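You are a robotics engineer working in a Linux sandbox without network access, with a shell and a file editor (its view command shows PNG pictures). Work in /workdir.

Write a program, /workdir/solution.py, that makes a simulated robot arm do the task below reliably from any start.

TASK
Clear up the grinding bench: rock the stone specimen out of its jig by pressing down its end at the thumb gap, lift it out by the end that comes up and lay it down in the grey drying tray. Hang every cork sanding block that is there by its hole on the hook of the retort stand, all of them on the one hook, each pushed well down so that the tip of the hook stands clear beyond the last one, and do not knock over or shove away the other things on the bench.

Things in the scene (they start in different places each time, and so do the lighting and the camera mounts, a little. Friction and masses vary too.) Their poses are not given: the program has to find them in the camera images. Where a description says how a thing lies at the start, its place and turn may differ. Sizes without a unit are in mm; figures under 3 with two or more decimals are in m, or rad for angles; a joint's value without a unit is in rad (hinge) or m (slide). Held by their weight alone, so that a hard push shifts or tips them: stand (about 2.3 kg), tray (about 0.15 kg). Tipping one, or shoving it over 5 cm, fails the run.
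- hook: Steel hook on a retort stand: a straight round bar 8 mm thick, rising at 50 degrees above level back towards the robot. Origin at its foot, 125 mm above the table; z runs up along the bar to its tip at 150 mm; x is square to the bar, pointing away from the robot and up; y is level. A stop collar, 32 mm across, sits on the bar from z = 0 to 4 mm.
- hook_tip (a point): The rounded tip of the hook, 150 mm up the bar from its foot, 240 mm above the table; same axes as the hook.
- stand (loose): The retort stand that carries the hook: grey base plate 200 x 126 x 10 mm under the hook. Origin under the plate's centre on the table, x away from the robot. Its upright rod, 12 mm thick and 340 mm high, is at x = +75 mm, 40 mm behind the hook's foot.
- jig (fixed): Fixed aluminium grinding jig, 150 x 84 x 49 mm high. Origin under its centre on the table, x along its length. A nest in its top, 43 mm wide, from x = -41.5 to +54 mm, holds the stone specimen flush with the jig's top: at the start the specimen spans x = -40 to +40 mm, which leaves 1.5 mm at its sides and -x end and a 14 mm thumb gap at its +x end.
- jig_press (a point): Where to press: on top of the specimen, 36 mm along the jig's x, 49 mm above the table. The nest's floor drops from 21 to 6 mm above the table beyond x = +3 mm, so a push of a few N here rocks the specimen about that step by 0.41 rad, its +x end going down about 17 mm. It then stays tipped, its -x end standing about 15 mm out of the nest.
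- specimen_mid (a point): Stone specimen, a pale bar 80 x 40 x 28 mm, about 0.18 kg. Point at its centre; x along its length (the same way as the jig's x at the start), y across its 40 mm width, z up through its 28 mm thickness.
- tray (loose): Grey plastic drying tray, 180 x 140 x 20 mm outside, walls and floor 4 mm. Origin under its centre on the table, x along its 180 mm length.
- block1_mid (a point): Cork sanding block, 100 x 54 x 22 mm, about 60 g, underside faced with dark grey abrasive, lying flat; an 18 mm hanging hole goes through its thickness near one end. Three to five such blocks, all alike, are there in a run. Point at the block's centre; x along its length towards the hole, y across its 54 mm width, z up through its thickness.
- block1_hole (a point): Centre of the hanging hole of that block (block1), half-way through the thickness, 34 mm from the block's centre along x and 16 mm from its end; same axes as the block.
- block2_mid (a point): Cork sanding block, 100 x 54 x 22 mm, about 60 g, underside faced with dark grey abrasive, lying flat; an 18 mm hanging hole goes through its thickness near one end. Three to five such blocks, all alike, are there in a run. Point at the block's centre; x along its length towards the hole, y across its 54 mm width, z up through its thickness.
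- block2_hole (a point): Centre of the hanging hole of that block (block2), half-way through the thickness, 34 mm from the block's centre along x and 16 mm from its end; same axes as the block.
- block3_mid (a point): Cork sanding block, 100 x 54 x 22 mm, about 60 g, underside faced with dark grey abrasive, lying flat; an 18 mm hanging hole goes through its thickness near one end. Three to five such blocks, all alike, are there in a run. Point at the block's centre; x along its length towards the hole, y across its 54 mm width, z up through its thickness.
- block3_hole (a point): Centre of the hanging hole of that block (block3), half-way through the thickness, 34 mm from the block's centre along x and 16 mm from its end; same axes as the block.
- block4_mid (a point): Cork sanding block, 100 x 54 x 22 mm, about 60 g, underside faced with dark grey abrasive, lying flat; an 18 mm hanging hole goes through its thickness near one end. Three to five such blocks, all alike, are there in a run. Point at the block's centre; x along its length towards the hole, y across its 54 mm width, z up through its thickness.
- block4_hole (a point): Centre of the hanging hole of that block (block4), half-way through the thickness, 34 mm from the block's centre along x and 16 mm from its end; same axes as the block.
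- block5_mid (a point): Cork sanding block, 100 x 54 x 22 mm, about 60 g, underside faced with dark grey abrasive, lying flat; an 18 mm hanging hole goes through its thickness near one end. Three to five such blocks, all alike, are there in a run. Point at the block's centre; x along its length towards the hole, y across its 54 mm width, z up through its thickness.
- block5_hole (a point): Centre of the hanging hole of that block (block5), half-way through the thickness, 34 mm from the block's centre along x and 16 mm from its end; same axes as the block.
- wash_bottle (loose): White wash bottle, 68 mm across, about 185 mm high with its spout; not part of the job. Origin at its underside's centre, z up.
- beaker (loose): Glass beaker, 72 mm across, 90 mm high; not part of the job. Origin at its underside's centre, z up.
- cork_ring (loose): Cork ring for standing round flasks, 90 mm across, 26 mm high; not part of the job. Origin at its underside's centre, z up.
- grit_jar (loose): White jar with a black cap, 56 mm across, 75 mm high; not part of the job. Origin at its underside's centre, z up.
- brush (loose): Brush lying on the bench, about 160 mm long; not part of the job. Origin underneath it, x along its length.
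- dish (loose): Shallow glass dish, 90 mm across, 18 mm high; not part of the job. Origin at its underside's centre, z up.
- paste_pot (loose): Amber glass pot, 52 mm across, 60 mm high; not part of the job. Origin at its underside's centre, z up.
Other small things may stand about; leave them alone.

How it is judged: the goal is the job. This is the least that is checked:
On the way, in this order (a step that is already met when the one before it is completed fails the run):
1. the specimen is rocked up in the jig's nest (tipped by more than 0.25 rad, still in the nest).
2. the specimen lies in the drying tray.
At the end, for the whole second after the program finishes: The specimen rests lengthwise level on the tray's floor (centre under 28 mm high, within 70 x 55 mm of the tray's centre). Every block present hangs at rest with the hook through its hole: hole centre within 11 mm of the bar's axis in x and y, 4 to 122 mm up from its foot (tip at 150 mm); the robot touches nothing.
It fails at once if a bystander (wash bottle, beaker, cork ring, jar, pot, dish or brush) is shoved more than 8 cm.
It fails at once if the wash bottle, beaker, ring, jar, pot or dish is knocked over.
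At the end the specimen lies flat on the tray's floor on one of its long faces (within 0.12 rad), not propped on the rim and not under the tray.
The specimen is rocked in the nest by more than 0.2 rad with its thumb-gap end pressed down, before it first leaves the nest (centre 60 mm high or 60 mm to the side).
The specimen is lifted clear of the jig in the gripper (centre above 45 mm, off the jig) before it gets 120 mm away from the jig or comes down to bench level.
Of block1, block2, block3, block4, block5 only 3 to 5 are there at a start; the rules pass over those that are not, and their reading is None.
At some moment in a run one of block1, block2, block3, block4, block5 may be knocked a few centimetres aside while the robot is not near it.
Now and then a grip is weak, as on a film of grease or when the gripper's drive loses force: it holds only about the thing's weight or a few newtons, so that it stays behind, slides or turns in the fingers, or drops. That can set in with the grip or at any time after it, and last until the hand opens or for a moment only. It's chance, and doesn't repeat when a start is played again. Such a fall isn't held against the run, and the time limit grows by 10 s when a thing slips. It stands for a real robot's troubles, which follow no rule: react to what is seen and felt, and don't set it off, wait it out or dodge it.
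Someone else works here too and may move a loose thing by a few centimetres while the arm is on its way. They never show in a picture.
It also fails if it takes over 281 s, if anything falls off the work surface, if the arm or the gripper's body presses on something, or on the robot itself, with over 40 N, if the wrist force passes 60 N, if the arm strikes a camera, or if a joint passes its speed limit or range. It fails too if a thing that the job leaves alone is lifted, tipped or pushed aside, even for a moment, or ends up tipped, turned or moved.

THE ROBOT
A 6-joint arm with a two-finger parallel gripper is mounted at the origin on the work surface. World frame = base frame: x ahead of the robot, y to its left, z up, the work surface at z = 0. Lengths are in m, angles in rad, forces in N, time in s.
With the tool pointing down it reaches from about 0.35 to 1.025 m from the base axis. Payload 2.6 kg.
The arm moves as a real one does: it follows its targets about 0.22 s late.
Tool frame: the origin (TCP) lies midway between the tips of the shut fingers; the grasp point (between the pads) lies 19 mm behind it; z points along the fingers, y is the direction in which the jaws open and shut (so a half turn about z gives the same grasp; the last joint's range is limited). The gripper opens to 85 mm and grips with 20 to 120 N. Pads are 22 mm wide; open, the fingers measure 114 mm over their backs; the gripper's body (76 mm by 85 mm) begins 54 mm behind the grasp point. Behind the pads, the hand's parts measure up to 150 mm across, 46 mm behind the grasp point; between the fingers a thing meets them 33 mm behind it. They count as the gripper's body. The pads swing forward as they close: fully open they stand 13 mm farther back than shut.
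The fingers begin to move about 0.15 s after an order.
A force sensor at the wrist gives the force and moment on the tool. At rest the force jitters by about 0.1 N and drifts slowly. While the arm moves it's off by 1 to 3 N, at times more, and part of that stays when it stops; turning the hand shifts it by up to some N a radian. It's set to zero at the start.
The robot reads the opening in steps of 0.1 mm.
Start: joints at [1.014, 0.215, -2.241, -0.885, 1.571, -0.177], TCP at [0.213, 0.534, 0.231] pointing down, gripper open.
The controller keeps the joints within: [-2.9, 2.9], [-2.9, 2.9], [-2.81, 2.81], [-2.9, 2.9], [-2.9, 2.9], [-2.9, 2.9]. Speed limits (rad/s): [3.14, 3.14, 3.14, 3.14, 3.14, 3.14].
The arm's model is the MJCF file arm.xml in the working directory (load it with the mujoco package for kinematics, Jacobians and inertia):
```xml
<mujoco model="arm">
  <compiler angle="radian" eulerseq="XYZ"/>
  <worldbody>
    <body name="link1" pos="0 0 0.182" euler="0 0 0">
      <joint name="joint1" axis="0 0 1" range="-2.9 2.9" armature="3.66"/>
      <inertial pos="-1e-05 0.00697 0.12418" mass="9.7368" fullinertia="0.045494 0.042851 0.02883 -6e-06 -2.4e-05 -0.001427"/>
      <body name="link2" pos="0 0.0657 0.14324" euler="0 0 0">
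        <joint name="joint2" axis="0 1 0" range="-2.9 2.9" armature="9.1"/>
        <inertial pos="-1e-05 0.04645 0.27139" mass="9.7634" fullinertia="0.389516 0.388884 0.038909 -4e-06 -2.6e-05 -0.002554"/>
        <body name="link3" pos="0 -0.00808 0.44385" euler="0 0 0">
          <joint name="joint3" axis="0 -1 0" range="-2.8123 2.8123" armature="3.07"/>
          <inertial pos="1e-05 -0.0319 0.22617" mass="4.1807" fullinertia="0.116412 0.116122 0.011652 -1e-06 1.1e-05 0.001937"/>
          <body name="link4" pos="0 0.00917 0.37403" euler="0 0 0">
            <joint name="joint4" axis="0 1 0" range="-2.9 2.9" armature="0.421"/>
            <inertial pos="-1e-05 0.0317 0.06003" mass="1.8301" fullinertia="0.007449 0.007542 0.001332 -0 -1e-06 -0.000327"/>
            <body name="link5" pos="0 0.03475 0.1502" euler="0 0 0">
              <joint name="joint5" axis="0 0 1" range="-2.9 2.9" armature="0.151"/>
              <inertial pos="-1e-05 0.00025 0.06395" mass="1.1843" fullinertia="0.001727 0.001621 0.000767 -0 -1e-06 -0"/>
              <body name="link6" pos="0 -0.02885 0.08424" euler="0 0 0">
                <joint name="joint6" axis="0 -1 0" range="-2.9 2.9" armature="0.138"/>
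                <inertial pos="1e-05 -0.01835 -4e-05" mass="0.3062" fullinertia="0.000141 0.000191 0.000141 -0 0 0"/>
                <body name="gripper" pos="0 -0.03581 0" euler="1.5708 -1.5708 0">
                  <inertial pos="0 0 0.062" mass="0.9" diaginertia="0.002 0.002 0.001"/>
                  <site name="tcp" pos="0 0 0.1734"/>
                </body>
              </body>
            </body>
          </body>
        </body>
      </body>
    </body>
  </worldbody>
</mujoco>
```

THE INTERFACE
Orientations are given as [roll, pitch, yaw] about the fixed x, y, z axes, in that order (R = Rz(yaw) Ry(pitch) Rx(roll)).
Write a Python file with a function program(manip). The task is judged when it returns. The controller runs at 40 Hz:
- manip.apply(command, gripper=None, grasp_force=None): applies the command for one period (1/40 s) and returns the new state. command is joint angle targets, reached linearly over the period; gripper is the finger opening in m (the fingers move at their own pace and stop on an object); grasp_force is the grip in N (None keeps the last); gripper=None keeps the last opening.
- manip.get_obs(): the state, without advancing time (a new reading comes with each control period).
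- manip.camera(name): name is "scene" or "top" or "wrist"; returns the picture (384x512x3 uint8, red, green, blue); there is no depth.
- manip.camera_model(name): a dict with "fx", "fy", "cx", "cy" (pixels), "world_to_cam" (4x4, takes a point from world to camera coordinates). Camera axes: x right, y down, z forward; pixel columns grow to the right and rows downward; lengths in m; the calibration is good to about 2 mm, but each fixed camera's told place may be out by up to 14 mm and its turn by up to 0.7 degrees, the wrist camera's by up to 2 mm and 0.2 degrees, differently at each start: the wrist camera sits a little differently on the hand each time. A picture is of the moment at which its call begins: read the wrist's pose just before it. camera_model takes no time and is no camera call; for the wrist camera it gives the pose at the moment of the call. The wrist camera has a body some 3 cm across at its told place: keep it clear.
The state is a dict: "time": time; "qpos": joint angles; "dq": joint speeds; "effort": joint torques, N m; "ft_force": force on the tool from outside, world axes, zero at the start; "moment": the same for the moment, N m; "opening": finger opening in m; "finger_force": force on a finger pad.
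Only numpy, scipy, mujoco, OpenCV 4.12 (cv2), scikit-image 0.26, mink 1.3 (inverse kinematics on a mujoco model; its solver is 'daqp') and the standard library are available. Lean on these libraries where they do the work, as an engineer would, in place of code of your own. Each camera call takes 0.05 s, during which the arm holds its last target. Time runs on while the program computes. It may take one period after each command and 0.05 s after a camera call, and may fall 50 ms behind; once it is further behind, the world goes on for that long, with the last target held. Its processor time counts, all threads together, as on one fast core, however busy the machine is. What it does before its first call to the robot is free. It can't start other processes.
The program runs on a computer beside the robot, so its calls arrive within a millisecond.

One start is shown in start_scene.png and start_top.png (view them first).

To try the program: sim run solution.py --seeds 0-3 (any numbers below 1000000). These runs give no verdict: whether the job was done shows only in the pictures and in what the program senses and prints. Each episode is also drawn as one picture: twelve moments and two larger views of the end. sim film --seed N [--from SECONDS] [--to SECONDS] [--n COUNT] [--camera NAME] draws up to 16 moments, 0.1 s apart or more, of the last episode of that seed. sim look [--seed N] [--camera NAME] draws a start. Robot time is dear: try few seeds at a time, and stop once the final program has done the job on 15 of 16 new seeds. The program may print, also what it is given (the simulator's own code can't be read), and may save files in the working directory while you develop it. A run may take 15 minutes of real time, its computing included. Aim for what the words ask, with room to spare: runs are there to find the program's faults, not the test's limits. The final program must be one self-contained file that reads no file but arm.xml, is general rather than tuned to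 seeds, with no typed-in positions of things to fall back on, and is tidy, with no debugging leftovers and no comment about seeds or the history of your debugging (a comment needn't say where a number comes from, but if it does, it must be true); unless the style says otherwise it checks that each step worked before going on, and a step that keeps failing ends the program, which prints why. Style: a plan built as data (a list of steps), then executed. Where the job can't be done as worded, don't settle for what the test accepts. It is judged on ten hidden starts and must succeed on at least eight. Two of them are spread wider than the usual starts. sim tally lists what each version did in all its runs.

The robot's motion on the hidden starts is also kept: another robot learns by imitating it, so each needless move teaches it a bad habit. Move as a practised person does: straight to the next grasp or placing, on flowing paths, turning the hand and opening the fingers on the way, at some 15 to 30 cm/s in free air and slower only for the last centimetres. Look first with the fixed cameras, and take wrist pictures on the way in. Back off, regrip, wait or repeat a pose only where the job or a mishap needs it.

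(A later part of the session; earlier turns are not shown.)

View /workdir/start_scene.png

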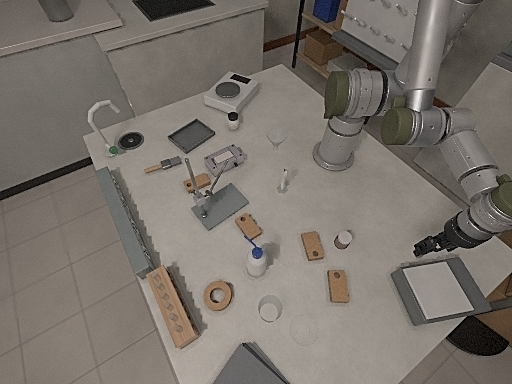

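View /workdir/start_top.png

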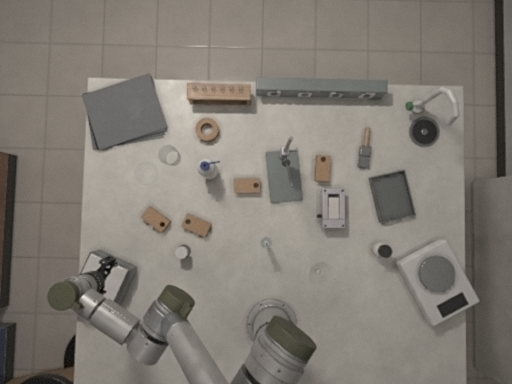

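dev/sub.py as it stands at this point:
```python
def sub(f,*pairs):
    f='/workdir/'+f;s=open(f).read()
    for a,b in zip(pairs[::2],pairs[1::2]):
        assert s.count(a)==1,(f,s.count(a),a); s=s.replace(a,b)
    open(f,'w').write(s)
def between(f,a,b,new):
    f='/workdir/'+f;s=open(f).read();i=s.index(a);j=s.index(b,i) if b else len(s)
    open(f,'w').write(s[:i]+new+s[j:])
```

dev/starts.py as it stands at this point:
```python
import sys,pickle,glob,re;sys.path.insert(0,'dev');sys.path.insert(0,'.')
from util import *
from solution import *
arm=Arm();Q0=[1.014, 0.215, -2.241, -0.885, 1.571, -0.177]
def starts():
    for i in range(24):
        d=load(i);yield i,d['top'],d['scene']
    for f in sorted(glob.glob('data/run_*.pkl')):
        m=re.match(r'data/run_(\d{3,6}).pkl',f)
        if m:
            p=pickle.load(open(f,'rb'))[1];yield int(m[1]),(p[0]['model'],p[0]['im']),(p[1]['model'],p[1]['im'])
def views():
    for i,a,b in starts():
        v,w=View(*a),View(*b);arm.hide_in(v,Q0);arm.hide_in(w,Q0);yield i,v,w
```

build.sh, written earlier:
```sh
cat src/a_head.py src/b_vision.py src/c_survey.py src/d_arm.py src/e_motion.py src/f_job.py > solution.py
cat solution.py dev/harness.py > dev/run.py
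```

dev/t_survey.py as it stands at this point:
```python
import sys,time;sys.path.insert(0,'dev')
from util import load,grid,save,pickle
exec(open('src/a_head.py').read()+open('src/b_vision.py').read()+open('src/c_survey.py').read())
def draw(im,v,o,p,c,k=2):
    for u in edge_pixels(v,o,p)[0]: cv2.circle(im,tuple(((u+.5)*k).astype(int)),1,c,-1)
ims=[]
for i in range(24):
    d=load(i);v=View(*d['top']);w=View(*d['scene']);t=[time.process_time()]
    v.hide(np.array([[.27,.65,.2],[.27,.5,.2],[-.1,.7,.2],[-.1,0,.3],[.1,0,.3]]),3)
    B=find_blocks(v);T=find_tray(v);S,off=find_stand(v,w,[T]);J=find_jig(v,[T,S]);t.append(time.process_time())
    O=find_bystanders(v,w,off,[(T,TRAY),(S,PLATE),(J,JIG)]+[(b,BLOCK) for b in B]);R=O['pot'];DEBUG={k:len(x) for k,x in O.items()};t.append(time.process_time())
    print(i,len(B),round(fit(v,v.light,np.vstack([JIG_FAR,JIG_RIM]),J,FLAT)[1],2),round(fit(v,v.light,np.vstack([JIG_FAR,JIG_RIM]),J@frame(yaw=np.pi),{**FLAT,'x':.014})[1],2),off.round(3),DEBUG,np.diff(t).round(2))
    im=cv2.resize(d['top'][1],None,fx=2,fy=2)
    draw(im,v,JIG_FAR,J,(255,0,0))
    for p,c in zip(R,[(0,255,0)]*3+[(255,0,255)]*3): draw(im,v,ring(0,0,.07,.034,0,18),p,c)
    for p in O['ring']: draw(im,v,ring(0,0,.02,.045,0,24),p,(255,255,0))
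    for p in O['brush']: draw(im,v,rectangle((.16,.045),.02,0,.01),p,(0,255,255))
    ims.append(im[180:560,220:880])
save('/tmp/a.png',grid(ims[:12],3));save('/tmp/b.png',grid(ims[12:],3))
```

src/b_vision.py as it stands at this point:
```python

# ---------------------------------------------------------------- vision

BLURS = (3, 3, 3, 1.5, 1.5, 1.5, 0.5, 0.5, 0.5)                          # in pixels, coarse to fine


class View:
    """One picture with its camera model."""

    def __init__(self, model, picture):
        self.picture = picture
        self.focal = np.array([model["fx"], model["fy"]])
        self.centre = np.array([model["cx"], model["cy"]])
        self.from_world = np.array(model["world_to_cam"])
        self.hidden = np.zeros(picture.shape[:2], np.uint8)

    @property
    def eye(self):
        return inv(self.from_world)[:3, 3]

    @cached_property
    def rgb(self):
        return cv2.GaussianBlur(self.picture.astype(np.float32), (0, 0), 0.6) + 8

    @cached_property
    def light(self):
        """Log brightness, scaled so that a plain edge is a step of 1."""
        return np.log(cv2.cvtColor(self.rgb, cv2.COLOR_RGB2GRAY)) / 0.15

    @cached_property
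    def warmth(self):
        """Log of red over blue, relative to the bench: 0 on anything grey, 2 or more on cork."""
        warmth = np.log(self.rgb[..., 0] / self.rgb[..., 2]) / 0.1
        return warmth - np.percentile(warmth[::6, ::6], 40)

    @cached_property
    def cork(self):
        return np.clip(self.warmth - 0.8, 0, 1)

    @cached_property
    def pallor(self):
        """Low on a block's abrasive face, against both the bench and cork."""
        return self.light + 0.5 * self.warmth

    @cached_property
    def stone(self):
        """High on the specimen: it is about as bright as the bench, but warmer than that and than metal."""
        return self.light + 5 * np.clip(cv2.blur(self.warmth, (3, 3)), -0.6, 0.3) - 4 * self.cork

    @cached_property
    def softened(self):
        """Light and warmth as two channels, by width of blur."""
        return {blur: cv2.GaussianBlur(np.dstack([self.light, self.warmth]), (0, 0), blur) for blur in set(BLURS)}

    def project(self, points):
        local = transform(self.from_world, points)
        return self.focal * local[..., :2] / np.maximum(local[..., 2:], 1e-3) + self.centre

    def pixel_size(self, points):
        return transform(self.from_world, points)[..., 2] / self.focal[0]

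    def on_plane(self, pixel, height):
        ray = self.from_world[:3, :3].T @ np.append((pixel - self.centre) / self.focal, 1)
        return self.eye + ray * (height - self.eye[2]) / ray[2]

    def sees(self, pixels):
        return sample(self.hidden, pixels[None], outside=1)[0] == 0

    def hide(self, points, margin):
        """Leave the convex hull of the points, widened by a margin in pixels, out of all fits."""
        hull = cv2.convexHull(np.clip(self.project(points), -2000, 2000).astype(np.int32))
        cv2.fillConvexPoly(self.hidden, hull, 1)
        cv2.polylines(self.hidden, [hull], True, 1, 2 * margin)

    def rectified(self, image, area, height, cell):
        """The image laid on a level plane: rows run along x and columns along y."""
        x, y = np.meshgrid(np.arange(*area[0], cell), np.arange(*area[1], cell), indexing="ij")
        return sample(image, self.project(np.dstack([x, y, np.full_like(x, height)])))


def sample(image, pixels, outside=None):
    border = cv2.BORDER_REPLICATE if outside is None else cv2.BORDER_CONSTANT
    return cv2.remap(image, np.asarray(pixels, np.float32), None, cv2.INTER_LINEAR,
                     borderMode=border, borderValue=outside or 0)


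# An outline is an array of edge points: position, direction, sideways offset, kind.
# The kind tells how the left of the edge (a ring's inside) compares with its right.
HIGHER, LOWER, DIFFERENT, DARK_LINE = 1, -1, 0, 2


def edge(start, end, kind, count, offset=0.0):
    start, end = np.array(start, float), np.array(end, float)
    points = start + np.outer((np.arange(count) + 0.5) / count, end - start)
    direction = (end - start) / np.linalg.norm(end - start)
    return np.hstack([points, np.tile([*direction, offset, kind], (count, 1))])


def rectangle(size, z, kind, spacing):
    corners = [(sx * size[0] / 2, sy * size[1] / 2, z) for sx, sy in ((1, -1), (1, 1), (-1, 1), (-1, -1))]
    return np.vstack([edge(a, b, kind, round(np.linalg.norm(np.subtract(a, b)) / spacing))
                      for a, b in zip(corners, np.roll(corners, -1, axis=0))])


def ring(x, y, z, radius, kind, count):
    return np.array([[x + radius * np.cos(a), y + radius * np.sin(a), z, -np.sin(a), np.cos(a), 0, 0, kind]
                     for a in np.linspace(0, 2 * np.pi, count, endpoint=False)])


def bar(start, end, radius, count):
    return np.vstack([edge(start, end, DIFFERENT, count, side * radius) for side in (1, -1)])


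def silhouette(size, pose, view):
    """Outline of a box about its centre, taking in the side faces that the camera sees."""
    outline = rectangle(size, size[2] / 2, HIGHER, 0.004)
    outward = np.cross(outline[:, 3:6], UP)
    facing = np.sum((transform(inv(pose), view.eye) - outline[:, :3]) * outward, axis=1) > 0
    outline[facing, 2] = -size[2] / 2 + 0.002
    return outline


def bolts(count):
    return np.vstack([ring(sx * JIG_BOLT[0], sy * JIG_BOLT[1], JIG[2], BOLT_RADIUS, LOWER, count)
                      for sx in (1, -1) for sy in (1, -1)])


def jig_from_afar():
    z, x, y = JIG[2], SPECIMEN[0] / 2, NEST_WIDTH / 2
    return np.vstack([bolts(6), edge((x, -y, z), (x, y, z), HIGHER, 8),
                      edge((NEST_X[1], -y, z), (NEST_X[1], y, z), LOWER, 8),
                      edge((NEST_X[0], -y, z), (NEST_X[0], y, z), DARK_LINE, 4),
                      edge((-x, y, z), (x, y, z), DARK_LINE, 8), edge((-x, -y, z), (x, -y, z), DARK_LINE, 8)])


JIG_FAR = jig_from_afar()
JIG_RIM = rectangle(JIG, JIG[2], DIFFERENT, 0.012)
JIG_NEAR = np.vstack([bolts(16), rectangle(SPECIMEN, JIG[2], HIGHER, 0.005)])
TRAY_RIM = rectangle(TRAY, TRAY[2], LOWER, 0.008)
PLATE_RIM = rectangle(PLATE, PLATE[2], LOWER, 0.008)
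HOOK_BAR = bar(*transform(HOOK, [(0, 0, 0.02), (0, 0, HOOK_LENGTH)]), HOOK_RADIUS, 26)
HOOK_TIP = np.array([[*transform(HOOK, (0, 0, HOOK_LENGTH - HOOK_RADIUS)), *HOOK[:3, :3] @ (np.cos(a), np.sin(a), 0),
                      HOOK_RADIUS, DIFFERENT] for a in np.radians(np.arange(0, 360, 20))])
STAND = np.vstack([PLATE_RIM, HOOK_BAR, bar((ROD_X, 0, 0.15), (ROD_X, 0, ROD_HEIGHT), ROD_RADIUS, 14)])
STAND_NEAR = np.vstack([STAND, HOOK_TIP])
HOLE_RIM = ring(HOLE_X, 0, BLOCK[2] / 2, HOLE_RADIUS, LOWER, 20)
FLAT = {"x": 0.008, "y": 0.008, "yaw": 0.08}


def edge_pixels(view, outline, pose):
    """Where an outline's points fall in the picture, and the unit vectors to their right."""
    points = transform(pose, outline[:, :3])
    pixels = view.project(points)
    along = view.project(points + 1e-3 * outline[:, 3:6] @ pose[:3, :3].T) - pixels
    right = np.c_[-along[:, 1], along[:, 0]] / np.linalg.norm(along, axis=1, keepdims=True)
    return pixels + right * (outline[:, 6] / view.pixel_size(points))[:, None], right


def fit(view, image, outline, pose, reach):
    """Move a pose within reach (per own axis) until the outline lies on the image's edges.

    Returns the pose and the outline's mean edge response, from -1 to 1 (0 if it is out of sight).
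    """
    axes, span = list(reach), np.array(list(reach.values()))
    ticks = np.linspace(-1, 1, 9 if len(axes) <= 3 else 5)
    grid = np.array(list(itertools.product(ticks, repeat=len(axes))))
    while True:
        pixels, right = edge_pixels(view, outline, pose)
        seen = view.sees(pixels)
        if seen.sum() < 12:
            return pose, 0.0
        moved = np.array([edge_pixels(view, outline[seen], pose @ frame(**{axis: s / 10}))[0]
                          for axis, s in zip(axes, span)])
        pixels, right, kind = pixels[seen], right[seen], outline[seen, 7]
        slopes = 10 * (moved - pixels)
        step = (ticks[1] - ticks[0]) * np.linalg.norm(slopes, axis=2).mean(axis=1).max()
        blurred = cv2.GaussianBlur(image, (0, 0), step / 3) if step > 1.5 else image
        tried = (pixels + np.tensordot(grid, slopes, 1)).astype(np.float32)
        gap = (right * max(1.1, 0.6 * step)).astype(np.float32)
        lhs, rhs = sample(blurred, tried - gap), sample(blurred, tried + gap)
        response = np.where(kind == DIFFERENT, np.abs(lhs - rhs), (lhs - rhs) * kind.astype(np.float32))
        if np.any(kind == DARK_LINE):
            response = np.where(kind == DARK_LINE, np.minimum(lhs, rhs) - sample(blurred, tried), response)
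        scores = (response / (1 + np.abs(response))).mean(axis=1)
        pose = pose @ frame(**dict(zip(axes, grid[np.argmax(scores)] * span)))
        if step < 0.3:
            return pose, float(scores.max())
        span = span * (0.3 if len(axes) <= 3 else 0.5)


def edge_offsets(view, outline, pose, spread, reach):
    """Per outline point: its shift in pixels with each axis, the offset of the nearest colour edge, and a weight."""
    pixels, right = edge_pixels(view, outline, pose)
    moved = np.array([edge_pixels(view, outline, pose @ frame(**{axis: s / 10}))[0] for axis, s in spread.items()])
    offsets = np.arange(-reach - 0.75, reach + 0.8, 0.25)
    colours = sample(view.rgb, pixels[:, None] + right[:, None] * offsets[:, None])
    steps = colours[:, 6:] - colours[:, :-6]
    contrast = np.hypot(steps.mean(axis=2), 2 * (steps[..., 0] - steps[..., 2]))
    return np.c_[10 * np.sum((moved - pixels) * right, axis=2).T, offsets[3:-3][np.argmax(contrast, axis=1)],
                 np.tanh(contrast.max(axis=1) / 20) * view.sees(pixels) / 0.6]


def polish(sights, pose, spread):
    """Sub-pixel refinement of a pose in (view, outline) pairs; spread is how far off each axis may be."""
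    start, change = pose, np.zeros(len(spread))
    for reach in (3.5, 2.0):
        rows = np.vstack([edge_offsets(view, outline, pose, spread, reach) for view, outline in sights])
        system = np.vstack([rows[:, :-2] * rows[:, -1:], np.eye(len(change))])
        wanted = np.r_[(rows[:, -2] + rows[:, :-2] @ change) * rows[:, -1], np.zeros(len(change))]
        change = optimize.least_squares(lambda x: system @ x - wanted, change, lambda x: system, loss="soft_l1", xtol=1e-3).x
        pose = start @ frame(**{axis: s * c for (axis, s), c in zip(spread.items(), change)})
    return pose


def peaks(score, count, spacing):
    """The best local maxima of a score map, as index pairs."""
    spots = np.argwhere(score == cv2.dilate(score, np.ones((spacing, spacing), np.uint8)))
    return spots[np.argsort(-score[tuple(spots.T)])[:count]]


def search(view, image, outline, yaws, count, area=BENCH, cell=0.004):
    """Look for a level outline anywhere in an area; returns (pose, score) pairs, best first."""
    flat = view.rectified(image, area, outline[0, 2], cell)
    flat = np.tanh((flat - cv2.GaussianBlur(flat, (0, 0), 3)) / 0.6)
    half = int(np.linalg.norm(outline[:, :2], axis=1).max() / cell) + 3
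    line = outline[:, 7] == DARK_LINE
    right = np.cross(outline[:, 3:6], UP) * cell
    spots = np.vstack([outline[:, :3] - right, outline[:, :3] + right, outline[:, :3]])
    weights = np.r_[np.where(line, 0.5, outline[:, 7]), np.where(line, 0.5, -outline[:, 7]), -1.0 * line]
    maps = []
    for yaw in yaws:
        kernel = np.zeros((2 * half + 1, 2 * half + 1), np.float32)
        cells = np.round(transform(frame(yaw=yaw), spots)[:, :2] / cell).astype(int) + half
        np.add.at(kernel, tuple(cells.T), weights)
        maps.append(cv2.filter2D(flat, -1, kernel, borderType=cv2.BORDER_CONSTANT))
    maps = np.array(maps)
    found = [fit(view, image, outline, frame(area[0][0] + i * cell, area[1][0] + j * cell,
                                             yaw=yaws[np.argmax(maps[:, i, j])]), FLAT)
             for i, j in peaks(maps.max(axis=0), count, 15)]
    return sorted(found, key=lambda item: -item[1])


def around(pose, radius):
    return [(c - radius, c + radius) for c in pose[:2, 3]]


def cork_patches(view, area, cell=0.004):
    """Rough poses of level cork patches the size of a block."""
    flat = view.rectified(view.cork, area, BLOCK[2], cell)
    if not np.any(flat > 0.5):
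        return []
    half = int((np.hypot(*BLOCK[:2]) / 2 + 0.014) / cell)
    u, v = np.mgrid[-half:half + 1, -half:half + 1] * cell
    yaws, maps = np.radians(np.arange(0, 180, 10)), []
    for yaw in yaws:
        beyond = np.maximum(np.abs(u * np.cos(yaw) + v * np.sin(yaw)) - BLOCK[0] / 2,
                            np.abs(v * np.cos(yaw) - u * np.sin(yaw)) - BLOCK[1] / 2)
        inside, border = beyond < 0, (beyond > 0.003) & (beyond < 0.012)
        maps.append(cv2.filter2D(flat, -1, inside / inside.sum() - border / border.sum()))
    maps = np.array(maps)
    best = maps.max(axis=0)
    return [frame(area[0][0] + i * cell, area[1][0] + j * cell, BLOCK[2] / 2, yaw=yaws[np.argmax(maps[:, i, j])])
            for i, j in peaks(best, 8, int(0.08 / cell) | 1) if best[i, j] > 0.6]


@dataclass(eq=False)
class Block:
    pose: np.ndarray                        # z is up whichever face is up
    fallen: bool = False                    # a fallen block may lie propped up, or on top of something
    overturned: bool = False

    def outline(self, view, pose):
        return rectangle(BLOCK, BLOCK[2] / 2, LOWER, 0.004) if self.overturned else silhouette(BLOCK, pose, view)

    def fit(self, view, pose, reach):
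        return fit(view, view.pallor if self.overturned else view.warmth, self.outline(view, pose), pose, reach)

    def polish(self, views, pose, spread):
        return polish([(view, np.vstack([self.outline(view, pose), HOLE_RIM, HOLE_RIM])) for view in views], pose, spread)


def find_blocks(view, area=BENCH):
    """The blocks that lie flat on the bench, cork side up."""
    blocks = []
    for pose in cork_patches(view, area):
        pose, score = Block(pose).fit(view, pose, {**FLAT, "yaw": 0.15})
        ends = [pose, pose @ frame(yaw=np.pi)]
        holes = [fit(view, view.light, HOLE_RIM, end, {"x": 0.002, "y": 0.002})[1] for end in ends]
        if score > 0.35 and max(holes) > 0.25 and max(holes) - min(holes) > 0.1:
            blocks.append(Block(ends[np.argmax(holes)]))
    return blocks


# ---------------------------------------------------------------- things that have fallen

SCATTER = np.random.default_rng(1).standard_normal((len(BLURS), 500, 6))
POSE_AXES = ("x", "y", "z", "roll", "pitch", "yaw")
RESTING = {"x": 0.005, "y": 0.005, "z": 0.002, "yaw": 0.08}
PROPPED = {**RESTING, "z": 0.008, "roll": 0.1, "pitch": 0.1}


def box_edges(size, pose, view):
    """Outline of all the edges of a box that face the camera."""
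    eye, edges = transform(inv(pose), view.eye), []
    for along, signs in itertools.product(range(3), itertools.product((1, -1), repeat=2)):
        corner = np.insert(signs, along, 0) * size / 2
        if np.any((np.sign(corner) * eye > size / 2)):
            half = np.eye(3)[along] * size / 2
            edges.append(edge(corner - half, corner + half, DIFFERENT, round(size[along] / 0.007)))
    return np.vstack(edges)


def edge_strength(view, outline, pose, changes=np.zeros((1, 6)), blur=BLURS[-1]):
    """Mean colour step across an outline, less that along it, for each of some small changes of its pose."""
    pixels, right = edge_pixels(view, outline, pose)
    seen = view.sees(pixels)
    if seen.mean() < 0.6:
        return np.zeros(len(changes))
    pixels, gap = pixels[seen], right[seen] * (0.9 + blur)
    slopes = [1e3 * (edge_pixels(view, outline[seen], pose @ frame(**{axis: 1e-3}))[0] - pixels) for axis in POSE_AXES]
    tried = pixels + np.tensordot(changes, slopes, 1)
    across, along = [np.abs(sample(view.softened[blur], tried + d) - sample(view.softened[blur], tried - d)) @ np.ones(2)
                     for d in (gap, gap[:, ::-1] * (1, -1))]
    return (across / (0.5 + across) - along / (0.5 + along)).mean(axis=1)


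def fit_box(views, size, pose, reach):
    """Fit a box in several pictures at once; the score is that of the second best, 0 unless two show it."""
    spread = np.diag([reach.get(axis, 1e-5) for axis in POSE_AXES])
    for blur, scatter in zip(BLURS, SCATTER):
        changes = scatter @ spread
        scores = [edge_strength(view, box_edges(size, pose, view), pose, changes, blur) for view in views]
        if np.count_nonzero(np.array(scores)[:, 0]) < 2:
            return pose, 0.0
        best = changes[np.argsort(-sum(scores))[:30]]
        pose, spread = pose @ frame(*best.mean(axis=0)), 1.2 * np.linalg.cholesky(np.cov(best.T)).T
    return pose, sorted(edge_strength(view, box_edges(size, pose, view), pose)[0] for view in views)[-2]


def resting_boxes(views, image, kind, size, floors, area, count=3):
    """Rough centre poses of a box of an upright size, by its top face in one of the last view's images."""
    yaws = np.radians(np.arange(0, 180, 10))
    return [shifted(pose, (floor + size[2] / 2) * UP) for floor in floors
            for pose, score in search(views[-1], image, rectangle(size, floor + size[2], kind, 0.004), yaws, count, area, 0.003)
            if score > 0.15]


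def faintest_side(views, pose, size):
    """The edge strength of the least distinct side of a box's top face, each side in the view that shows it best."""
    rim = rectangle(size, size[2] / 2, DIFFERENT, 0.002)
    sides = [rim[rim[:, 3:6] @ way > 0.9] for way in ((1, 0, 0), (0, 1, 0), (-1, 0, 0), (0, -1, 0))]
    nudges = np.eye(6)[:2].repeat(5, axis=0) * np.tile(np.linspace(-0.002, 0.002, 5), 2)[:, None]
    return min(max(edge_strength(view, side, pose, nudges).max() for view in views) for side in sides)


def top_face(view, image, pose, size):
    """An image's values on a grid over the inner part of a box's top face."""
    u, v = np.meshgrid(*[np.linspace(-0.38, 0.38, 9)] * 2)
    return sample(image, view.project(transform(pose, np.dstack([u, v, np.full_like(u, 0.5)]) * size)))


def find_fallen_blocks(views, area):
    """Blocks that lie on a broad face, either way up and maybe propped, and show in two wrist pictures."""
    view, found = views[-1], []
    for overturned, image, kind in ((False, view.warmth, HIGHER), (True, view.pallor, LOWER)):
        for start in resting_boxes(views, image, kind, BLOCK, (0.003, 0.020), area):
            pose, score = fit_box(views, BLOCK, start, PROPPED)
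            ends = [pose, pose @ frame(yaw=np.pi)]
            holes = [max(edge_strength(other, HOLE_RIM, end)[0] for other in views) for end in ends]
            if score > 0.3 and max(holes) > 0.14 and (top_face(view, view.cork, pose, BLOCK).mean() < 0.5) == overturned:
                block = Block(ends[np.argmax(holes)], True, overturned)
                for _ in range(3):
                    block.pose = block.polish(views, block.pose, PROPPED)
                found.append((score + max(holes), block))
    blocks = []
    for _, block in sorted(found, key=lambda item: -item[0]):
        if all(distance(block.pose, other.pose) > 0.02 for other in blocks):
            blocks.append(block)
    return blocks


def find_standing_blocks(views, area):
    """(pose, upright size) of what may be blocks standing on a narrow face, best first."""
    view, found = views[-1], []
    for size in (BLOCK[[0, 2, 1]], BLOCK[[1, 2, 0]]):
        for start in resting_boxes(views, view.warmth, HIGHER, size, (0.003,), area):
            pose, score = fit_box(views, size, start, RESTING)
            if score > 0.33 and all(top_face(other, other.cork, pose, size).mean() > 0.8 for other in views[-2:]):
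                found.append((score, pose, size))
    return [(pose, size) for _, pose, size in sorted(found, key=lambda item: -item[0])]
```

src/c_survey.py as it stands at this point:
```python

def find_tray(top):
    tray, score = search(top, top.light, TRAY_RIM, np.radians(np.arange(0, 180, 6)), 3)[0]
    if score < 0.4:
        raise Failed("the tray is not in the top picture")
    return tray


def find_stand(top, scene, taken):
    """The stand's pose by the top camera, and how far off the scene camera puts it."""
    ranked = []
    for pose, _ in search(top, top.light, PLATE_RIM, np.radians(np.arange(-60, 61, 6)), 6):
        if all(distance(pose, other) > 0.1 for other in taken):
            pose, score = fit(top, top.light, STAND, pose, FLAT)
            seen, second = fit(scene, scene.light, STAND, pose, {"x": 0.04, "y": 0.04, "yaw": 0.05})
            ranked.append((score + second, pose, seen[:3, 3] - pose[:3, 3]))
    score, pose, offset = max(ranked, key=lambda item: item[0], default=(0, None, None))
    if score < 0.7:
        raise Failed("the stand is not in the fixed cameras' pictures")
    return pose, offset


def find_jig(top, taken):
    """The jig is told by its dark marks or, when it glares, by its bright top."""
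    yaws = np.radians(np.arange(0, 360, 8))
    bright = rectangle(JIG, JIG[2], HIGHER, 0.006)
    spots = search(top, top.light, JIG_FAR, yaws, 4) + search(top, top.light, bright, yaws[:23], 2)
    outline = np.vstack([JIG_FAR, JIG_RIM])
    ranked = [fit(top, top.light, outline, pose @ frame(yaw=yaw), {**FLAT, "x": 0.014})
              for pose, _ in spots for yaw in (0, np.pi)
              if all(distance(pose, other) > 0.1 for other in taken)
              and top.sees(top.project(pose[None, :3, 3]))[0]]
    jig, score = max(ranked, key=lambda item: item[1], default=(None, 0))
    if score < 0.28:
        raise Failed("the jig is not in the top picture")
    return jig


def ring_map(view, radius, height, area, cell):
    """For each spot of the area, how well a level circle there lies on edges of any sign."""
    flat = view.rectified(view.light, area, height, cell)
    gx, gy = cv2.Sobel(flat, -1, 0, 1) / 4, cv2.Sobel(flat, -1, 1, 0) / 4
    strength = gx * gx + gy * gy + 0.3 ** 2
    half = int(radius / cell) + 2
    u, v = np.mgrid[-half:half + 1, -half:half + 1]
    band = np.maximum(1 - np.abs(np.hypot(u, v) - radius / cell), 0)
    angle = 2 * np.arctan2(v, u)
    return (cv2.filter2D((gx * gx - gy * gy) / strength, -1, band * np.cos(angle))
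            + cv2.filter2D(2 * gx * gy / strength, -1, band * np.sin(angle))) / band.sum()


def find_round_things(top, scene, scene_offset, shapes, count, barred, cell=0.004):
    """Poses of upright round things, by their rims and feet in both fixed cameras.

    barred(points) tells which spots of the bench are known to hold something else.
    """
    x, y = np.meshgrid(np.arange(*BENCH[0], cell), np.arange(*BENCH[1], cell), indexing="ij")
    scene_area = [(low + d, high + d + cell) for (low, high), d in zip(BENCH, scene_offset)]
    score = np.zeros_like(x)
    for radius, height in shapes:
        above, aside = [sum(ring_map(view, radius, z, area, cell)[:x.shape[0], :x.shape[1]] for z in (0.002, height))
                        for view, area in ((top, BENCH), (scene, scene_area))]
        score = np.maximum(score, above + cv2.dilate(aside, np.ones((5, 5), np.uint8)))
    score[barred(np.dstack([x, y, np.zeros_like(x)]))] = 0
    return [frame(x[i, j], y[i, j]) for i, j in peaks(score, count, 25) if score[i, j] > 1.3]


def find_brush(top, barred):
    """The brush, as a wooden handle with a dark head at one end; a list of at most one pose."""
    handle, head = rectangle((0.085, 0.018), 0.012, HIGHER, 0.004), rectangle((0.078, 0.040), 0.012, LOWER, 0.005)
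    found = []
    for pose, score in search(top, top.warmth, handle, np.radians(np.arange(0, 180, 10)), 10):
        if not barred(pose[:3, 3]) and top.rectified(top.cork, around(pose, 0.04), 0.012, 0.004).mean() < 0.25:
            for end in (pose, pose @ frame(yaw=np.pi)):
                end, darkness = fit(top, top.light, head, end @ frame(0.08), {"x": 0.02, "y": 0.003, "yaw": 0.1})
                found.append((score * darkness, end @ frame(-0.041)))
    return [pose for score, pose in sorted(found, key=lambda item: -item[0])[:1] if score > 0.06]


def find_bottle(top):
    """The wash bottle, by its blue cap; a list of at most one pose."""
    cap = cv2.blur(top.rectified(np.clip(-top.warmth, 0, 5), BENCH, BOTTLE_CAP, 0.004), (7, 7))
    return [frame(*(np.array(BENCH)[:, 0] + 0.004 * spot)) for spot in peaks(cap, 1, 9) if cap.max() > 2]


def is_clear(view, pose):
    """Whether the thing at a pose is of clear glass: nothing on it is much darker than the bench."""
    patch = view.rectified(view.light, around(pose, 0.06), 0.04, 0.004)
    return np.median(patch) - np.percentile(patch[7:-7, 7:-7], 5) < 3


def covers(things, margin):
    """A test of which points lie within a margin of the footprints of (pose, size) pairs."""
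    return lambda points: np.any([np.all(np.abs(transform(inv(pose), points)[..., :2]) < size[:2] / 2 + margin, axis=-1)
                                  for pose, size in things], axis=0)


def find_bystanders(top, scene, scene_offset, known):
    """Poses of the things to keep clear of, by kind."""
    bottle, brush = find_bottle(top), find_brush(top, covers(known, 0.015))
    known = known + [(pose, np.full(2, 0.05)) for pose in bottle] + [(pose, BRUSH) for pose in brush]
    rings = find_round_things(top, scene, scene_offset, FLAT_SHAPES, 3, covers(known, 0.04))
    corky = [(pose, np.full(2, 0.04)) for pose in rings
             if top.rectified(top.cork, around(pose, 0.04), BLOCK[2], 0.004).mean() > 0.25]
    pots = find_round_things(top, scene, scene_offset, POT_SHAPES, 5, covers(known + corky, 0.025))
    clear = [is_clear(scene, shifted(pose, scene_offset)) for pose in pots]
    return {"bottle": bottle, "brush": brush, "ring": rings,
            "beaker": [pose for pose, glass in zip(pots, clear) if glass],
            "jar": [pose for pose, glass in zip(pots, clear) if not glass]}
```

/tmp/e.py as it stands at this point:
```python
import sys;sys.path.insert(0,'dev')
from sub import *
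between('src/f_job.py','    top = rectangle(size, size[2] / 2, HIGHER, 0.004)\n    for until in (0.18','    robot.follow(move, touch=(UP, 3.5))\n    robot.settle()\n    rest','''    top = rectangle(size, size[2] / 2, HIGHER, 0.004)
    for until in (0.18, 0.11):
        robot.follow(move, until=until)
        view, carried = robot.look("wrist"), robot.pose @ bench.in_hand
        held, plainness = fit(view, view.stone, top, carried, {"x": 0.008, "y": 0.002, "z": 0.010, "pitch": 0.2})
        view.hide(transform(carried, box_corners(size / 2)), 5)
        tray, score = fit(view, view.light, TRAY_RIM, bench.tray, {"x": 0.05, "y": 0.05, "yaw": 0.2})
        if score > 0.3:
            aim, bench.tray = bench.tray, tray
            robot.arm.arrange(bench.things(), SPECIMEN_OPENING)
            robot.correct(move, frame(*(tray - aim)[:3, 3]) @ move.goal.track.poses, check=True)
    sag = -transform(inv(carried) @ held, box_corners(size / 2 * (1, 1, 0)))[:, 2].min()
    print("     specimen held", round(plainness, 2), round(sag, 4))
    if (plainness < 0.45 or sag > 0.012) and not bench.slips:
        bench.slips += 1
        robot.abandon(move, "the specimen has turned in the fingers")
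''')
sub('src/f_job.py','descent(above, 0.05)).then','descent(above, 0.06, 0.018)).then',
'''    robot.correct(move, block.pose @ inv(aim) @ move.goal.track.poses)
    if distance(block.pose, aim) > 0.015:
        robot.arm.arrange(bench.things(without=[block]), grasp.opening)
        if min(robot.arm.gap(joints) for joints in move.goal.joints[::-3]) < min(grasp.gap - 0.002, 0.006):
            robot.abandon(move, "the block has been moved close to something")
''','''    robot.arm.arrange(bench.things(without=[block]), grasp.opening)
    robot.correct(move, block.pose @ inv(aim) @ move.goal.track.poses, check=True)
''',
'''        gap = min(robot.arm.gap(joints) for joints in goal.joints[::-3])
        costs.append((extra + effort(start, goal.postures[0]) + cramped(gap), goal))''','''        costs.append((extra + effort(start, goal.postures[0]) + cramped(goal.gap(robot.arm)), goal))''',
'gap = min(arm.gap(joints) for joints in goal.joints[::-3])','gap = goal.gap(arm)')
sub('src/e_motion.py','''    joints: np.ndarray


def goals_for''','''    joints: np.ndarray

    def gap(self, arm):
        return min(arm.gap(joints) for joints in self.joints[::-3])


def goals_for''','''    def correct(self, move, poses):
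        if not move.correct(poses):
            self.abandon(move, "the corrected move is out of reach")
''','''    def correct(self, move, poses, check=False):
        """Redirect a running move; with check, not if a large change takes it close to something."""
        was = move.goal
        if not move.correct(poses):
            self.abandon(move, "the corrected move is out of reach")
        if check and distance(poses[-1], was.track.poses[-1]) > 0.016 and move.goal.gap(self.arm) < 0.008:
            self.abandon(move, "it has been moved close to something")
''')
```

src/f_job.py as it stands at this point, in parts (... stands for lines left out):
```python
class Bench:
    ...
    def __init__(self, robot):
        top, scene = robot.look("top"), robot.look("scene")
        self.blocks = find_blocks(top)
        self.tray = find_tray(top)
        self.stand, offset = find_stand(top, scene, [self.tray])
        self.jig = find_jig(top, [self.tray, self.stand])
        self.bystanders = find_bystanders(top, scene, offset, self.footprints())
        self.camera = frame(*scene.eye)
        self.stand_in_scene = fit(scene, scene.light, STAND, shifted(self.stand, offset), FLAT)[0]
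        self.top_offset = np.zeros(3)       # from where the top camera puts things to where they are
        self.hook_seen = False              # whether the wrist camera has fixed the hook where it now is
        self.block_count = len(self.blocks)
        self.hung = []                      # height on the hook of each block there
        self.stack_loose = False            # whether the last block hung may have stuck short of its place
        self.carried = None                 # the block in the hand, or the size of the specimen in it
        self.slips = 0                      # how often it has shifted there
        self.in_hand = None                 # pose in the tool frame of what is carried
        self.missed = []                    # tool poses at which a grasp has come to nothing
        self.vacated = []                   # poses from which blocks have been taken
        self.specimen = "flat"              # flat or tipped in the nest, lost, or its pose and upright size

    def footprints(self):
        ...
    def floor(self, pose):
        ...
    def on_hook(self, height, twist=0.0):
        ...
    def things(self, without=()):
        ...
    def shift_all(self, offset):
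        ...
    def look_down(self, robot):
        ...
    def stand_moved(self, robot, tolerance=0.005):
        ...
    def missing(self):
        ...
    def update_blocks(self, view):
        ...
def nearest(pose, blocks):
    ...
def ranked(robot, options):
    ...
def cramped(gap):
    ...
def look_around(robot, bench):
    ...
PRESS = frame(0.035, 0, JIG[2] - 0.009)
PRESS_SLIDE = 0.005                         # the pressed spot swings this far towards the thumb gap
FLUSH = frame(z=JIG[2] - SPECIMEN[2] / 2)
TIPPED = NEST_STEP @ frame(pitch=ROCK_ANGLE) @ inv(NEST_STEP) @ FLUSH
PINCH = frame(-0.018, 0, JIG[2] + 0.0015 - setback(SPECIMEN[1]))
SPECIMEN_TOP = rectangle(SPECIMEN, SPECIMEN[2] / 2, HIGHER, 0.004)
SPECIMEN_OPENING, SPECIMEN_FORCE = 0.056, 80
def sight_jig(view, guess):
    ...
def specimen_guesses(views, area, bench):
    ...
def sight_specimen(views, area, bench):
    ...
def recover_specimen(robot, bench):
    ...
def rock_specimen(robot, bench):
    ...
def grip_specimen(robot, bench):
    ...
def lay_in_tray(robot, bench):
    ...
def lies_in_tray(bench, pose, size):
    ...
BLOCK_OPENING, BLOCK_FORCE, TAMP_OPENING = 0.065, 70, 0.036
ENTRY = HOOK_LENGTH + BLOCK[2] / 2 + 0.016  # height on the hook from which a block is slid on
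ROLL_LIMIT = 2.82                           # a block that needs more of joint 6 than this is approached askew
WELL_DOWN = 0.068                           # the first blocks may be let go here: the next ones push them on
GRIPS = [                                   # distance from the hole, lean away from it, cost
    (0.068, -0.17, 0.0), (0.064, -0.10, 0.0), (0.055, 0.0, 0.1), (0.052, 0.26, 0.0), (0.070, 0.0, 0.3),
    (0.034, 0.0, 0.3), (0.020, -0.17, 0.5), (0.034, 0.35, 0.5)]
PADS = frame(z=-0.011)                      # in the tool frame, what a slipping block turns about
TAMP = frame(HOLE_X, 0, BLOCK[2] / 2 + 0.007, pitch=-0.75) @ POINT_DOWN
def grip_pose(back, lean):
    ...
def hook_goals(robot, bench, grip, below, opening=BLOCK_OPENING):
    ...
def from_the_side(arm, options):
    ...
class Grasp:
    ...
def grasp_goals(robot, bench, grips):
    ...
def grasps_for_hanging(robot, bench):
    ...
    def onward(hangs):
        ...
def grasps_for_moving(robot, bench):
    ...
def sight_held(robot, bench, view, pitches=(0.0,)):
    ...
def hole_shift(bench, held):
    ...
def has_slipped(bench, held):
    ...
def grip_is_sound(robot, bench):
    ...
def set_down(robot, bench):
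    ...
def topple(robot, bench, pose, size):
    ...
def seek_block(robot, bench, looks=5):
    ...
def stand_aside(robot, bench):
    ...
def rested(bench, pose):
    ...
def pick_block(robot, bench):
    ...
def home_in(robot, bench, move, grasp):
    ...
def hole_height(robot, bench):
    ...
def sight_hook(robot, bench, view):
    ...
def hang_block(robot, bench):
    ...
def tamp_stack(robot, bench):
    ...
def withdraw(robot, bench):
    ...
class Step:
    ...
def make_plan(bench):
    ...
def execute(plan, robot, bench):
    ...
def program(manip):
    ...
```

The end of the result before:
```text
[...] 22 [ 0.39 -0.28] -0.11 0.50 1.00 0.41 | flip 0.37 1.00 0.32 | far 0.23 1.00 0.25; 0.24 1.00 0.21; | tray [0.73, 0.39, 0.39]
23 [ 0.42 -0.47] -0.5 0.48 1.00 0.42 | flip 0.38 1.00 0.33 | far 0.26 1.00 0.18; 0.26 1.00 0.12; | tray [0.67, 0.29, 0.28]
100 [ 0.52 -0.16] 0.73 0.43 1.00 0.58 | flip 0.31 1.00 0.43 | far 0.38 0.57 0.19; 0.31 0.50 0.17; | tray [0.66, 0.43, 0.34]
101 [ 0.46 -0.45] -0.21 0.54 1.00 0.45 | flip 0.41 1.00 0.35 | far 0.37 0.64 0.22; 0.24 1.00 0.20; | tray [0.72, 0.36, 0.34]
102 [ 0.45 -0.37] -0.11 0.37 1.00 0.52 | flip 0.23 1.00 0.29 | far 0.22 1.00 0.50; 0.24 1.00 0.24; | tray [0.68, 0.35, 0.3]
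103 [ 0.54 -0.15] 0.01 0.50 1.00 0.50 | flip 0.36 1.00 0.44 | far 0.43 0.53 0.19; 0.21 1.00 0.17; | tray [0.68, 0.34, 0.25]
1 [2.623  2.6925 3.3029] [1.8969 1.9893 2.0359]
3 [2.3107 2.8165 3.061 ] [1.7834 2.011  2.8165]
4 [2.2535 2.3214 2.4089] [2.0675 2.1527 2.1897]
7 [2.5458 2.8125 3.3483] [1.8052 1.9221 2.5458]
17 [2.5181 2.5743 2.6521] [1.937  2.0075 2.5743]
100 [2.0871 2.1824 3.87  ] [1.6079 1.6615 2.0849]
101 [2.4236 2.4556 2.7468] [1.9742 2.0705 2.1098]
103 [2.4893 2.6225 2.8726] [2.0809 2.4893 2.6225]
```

```bash
cd /workdir && export OMP_NUM_THREADS=1 OPENBLAS_NUM_THREADS=1 && cat > /tmp/e.py <<'E'
import sys;sys.path.insert(0,'dev')
from sub import *
sub('src/b_vision.py','''    flat = np.tanh((flat - cv2.GaussianBlur(flat, (0, 0), 3)) / 0.6)
''','''    flat = np.tanh((flat - cv2.GaussianBlur(flat, (0, 0), 3)) / 0.6)
    flat *= view.rectified(view.hidden, area, outline[0, 2], cell, outside=1) == 0
''','''    def rectified(self, image, area, height, cell):''','''    def rectified(self, image, area, height, cell, outside=None):''',
'np.full_like(x, height)])))','np.full_like(x, height)])), outside)')
between('src/c_survey.py','def find_tray(','def ring_map(','''def in_both(top, scene, scene_offset, outline, pose, reach):
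    """An outline's pose by the top camera, and its score there and in the scene camera."""
    pose, score = fit(top, top.light, outline, pose, reach)
    shown = top.sees(edge_pixels(top, outline, pose)[0]).mean()
    return pose, score * shown + fit(scene, scene.light, outline, shifted(pose, scene_offset), {"x": 0.012, "y": 0.012})[1]


def best_of(candidates, least, name):
    best = max(candidates, key=lambda item: item[1], default=(None, 0))
    if best[1] < least:
        raise Failed(f"the {name} is not in the fixed cameras' pictures")
    return best


def find_stand(top, scene):
    """The stand's pose by the top camera, and how far off the scene camera puts it."""
    candidates = []
    for pose, _ in search(top, top.light, PLATE_RIM, np.radians(np.arange(-60, 61, 6)), 6):
        pose, score = fit(top, top.light, STAND, pose, FLAT)
        seen, second = fit(scene, scene.light, STAND, pose, {"x": 0.04, "y": 0.04, "yaw": 0.05})
        candidates.append((pose, score + second, seen[:3, 3] - pose[:3, 3]))
    print("     stand", sorted([(round(c[1], 2), c[0][:2, 3].round(2).tolist()) for c in candidates])[::-1][:3])
    pose, _, offset = best_of(candidates, 0.7, "stand")
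    return pose, offset


def find_tray(top, scene, scene_offset, taken):
    spots = search(top, top.light, TRAY_RIM, np.radians(np.arange(0, 180, 6)), 4)
    c = [in_both(top, scene, scene_offset, TRAY_RIM, pose, FLAT) for pose, _ in spots if all(distance(pose, other) > 0.1 for other in taken)]
    print("     tray", sorted([(round(c[1], 2), c[0][:2, 3].round(2).tolist()) for c in c])[::-1][:3])
    return best_of([in_both(top, scene, scene_offset, TRAY_RIM, pose, FLAT) for pose, _ in spots
                    if all(distance(pose, other) > 0.1 for other in taken)], 0.6, "tray")[0]


def find_jig(top, scene, scene_offset, taken):
    """The jig is told by its dark marks or, when it glares, by its bright top."""
    yaws = np.radians(np.arange(0, 360, 8))
    bright = rectangle(JIG, JIG[2], HIGHER, 0.006)
    spots = search(top, top.light, JIG_FAR, yaws, 4) + search(top, top.light, bright, yaws[:23], 2)
    outline = np.vstack([JIG_FAR, JIG_RIM])
    return best_of([in_both(top, scene, scene_offset, outline, pose @ frame(yaw=yaw), {**FLAT, "x": 0.014})
                    for pose, _ in spots for yaw in (0, np.pi)
                    if all(distance(pose, other) > 0.1 for other in taken)], 0.55, "jig")[0]


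''')
sub('src/f_job.py','''        self.tray = find_tray(top)
        self.stand, offset = find_stand(top, scene, [self.tray])
        self.jig = find_jig(top, [self.tray, self.stand])
''','''        self.stand, offset = find_stand(top, scene)
        self.tray = find_tray(top, scene, offset, [self.stand])
        self.jig = find_jig(top, scene, offset, [self.tray, self.stand])
''')
E
python /tmp/e.py; sh dev/build.sh; cat > /tmp/t.py <<'E'
import sys,time;sys.path.insert(0,'dev')
from starts import *
for i,top,scene in views():
    print(i,end='');S,off=find_stand(top,scene);T=find_tray(top,scene,off,[S]);J=find_jig(top,scene,off,[S,T]);print('      jig',J[:2,3].round(2),round(np.arctan2(J[1,0],J[0,0]),2),off.round(3))
E
python /tmp/t.py | paste - - - | sed 's/  */ /g'
```

```text
0 stand [(0.93, [0.62, 0.0]), (0.76, [0.17, 0.59]), (0.52, [0.5, -0.16])]	 tray [(np.float64(1.35), [0.49, -0.17]), (np.float64(0.81), [0.21, 0.6]), (np.float64(0.77), [0.78, 0.52])]	 jig [ 0.57 -0.39] 0.11 [-0.018 0.002 0. ]
1 stand [(1.21, [0.65, 0.13]), (0.81, [0.17, 0.62]), (0.79, [0.81, 0.53])]	 tray [(np.float64(1.53), [0.53, -0.09]), (np.float64(0.66), [0.57, -0.09])]	 jig [ 0.54 -0.33] 0.37 [ 0.019 -0.011 0. ]
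2 stand [(1.08, [0.58, -0.05]), (0.65, [0.56, -0.13]), (0.64, [0.51, -0.23])]	 tray [(np.float64(1.38), [0.52, -0.23]), (np.float64(0.64), [0.57, -0.24]), (np.float64(0.58), [0.81, 0.26])]	 jig [ 0.48 -0.48] -0.25 [-0.016 0.023 0. ]
3 stand [(1.07, [0.61, -0.14]), (0.9, [0.56, -0.14]), (0.57, [0.38, -0.19])]	 tray [(np.float64(1.32), [0.38, -0.19]), (np.float64(0.65), [0.42, -0.19]), (np.float64(0.63), [0.78, 0.17])]	 jig [ 0.5 -0.42] -0.11 [0.005 0.02 0. ]
4 stand [(1.2, [0.66, -0.01]), (0.63, [0.47, -0.17]), (0.56, [0.33, -0.55])]	 tray [(np.float64(1.47), [0.47, -0.16]), (np.float64(0.62), [0.48, -0.39]), (np.float64(0.54), [0.76, 0.18])]	 jig [ 0.51 -0.37] -0.42 [ 0.009 -0.001 0. ]
5 stand [(1.24, [0.59, 0.11]), (0.88, [0.15, 0.59]), (0.72, [0.56, -0.42])]	 tray [(np.float64(1.41), [0.57, -0.42]), (np.float64(0.88), [0.77, 0.51]), (np.float64(0.85), [0.19, 0.59])]	 jig [ 0.38 -0.23] -0.82 [ 0.006 -0.003 0. ]
6 stand [(1.09, [0.66, 0.09]), (0.65, [0.62, -0.36]), (0.6, [0.76, 0.09])]	 tray [(np.float64(1.35), [0.62, -0.35]), (np.float64(0.67), [0.67, -0.34]), (np.float64(0.42), [0.77, 0.26])]	 jig [ 0.35 -0.31] -0.28 [0.014 0.009 0. ]
7 stand [(1.22, [0.64, 0.04]), (0.91, [0.8, 0.51]), (0.69, [0.36, -0.22])]	 tray [(np.float64(1.46), [0.36, -0.21]), (np.float64(0.47), [0.8, 0.24]), (np.float64(0.25), [0.79, 0.11])]	 jig [ 0.57 -0.37] 0.38 [-0.008 0.011 0. ]
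8 stand [(1.16, [0.65, -0.02]), (0.96, [0.61, -0.02]), (0.64, [0.26, -0.58])]	 tray [(np.float64(1.29), [0.49, -0.5]), (np.float64(0.63), [0.22, -0.56]), (np.float64(0.36), [0.75, 0.62])]	 jig [ 0.57 -0.19] -0.17 [0.013 0.007 0. ]
9 stand [(1.1, [0.7, 0.01]), (0.85, [0.17, 0.59]), (0.65, [0.7, 0.07])]	 tray [(np.float64(1.4), [0.59, -0.41]), (np.float64(0.87), [0.21, 0.6]), (np.float64(0.79), [0.78, 0.52])]	 jig [ 0.5 -0.19] 0.5 [-0.018 0.007 0. ]
10 stand [(1.05, [0.59, 0.08]), (0.53, [0.48, -0.09]), (0.52, [0.54, -0.29])]	 tray [(np.float64(1.35), [0.48, -0.1]), (np.float64(0.76), [0.77, 0.52]), (np.float64(0.51), [0.59, -0.34])]	 jig [ 0.54 -0.29] 0.28 [0.004 0.011 0. ]
11 stand [(1.22, [0.63, -0.01]), (1.02, [0.59, -0.01]), (0.74, [0.47, -0.3])]	 tray [(np.float64(1.47), [0.47, -0.29]), (np.float64(0.69), [0.4, -0.41]), (np.float64(0.53), [0.76, 0.26])]	 jig [ 0.39 -0.44] -0.51 [ 0.015 -0.004 0. ]
12 stand [(1.12, [0.64, 0.12]), (0.6, [0.42, -0.15]), (0.55, [0.63, -0.39])]	 tray [(np.float64(1.39), [0.43, -0.13]), (np.float64(0.63), [0.58, -0.2]), (np.float64(0.59), [0.59, -0.32])]	 jig [ 0.58 -0.33] -0.07 [ 0.006 -0.005 0. ]
13 stand [(0.98, [0.62, 0.17]), (0.74, [0.15, 0.6]), (0.53, [0.48, -0.09])]	 tray [(np.float64(1.49), [0.49, -0.1]), (np.float64(0.6), [0.18, 0.61]), (np.float64(0.5), [0.48, -0.05])]	 jig [ 0.61 -0.34] -0.29 [-0.018 -0.005 0. ]
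14 stand [(1.2, [0.63, 0.08]), (0.65, [0.81, 0.53]), (0.62, [0.46, -0.49])]	 tray [(np.float64(1.44), [0.47, -0.48]), (np.float64(0.46), [0.77, 0.21]), (np.float64(0.39), [0.58, -0.33])]	 jig [ 0.44 -0.22] -0.28 [0.006 0.004 0. ]
15 stand [(1.2, [0.6, 0.06]), (0.76, [0.81, 0.52]), (0.62, [0.54, -0.19])]	 tray [(np.float64(1.51), [0.44, -0.37]), (np.float64(0.61), [0.53, -0.19]), (np.float64(0.59), [0.78, 0.24])]	 jig [ 0.53 -0.19] 0.26 [-0.003 -0.001 0. ]
16 stand [(1.16, [0.6, 0.0]), (0.72, [0.4, -0.2]), (0.61, [0.23, -0.58])]	 tray [(np.float64(1.51), [0.4, -0.18]), (np.float64(0.68), [0.45, -0.31]), (np.float64(0.62), [0.48, -0.38])]	 jig [ 0.46 -0.37] 0.37 [0.016 0.033 0. ]
17 stand [(1.16, [0.53, 0.05]), (0.96, [0.56, 0.04]), (0.82, [0.14, 0.6])]	 tray [(np.float64(1.47), [0.47, -0.23]), (np.float64(0.87), [0.18, 0.61]), (np.float64(0.41), [0.47, -0.17])]	 jig [ 0.49 -0.39] -0.27 [ 0.027 -0.005 0. ]
18 stand [(1.21, [0.65, 0.02]), (0.8, [0.81, 0.51]), (0.71, [0.43, -0.44])]	 tray [(np.float64(1.41), [0.42, -0.43]), (np.float64(0.97), [0.78, 0.53]), (np.float64(0.51), [0.79, 0.25])]	 jig [ 0.5 -0.23] 0.39 [-0. 0.004 0. ]
19 stand [(1.18, [0.68, 0.12]), (0.58, [0.42, -0.46]), (0.58, [0.26, -0.55])]	 tray [(np.float64(1.45), [0.43, -0.45]), (np.float64(0.72), [0.49, -0.45]), (np.float64(0.7), [0.25, -0.54])]	 jig [ 0.45 -0.19] -0.36 [-0.013 -0.005 0. ]
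20 stand [(1.23, [0.67, -0.06]), (0.7, [0.42, -0.34]), (0.63, [0.41, -0.16])]	 tray [(np.float64(1.41), [0.41, -0.33]), (np.float64(0.79), [0.43, -0.18]), (np.float64(0.61), [0.38, -0.04])]	 jig [ 0.41 -0.15] -0.02 [0.003 0.004 0. ]
21 stand [(1.16, [0.69, 0.05]), (0.64, [0.42, -0.19]), (0.56, [0.79, 0.28])]	 tray [(np.float64(1.5), [0.42, -0.21]), (np.float64(0.55), [0.81, 0.19]), (np.float64(0.51), [0.81, 0.25])]	 jig [ 0.48 -0.44] -0.37 [-0.01 -0.015 0. ]
22 stand [(1.06, [0.57, -0.11]), (0.66, [0.51, -0.46]), (0.59, [0.8, 0.5])]	 tray [(np.float64(1.45), [0.52, -0.46]), (np.float64(0.72), [0.79, 0.15]), (np.float64(0.63), [0.8, 0.24])]	 jig [ 0.39 -0.28] -0.11 [-0.006 0.02 0. ]
23 stand [(1.17, [0.59, 0.13]), (0.88, [0.53, 0.14]), (0.8, [0.37, -0.26])]	 tray [(np.float64(1.43), [0.38, -0.24]), (np.float64(0.56), [0.8, 0.21]), (np.float64(0.37), [0.75, 0.62])]	 jig [ 0.42 -0.47] -0.5 [-0.006 0.018 0. ]
100 stand [(1.1, [0.67, -0.0]), (0.62, [0.31, -0.51]), (0.6, [0.34, -0.57])]	 tray [(np.float64(1.32), [0.46, -0.55]), (np.float64(0.68), [0.21, 0.58]), (np.float64(0.5), [0.77, 0.24])]	 jig [ 0.52 -0.16] 0.73 [0.011 0.019 0. ]
101 stand [(1.06, [0.56, -0.03]), (0.9, [0.33, -0.3]), (0.67, [0.25, -0.58])]	 tray [(np.float64(1.47), [0.32, -0.28]), (np.float64(0.75), [0.22, -0.56]), (np.float64(0.47), [0.45, -0.48])]	 jig [ 0.46 -0.45] -0.21 [0.013 0.011 0. ]
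102 stand [(1.19, [0.69, 0.0]), (0.67, [0.5, -0.18]), (0.6, [0.47, -0.28])]	 tray [(np.float64(1.48), [0.5, -0.16]), (np.float64(0.76), [0.45, -0.38]), (np.float64(0.61), [0.48, -0.31])]	 jig [ 0.45 -0.37] -0.11 [-0.015 -0.002 0. ]
103 stand [(1.13, [0.63, 0.13]), (0.97, [0.58, 0.12]), (0.72, [0.43, -0.45])]	 tray [(np.float64(1.32), [0.43, -0.44]), (np.float64(0.59), [0.26, -0.56]), (np.float64(0.47), [0.57, -0.12])]	 jig [ 0.54 -0.15] 0.01 [ 0.001 -0.026 0. ]
```

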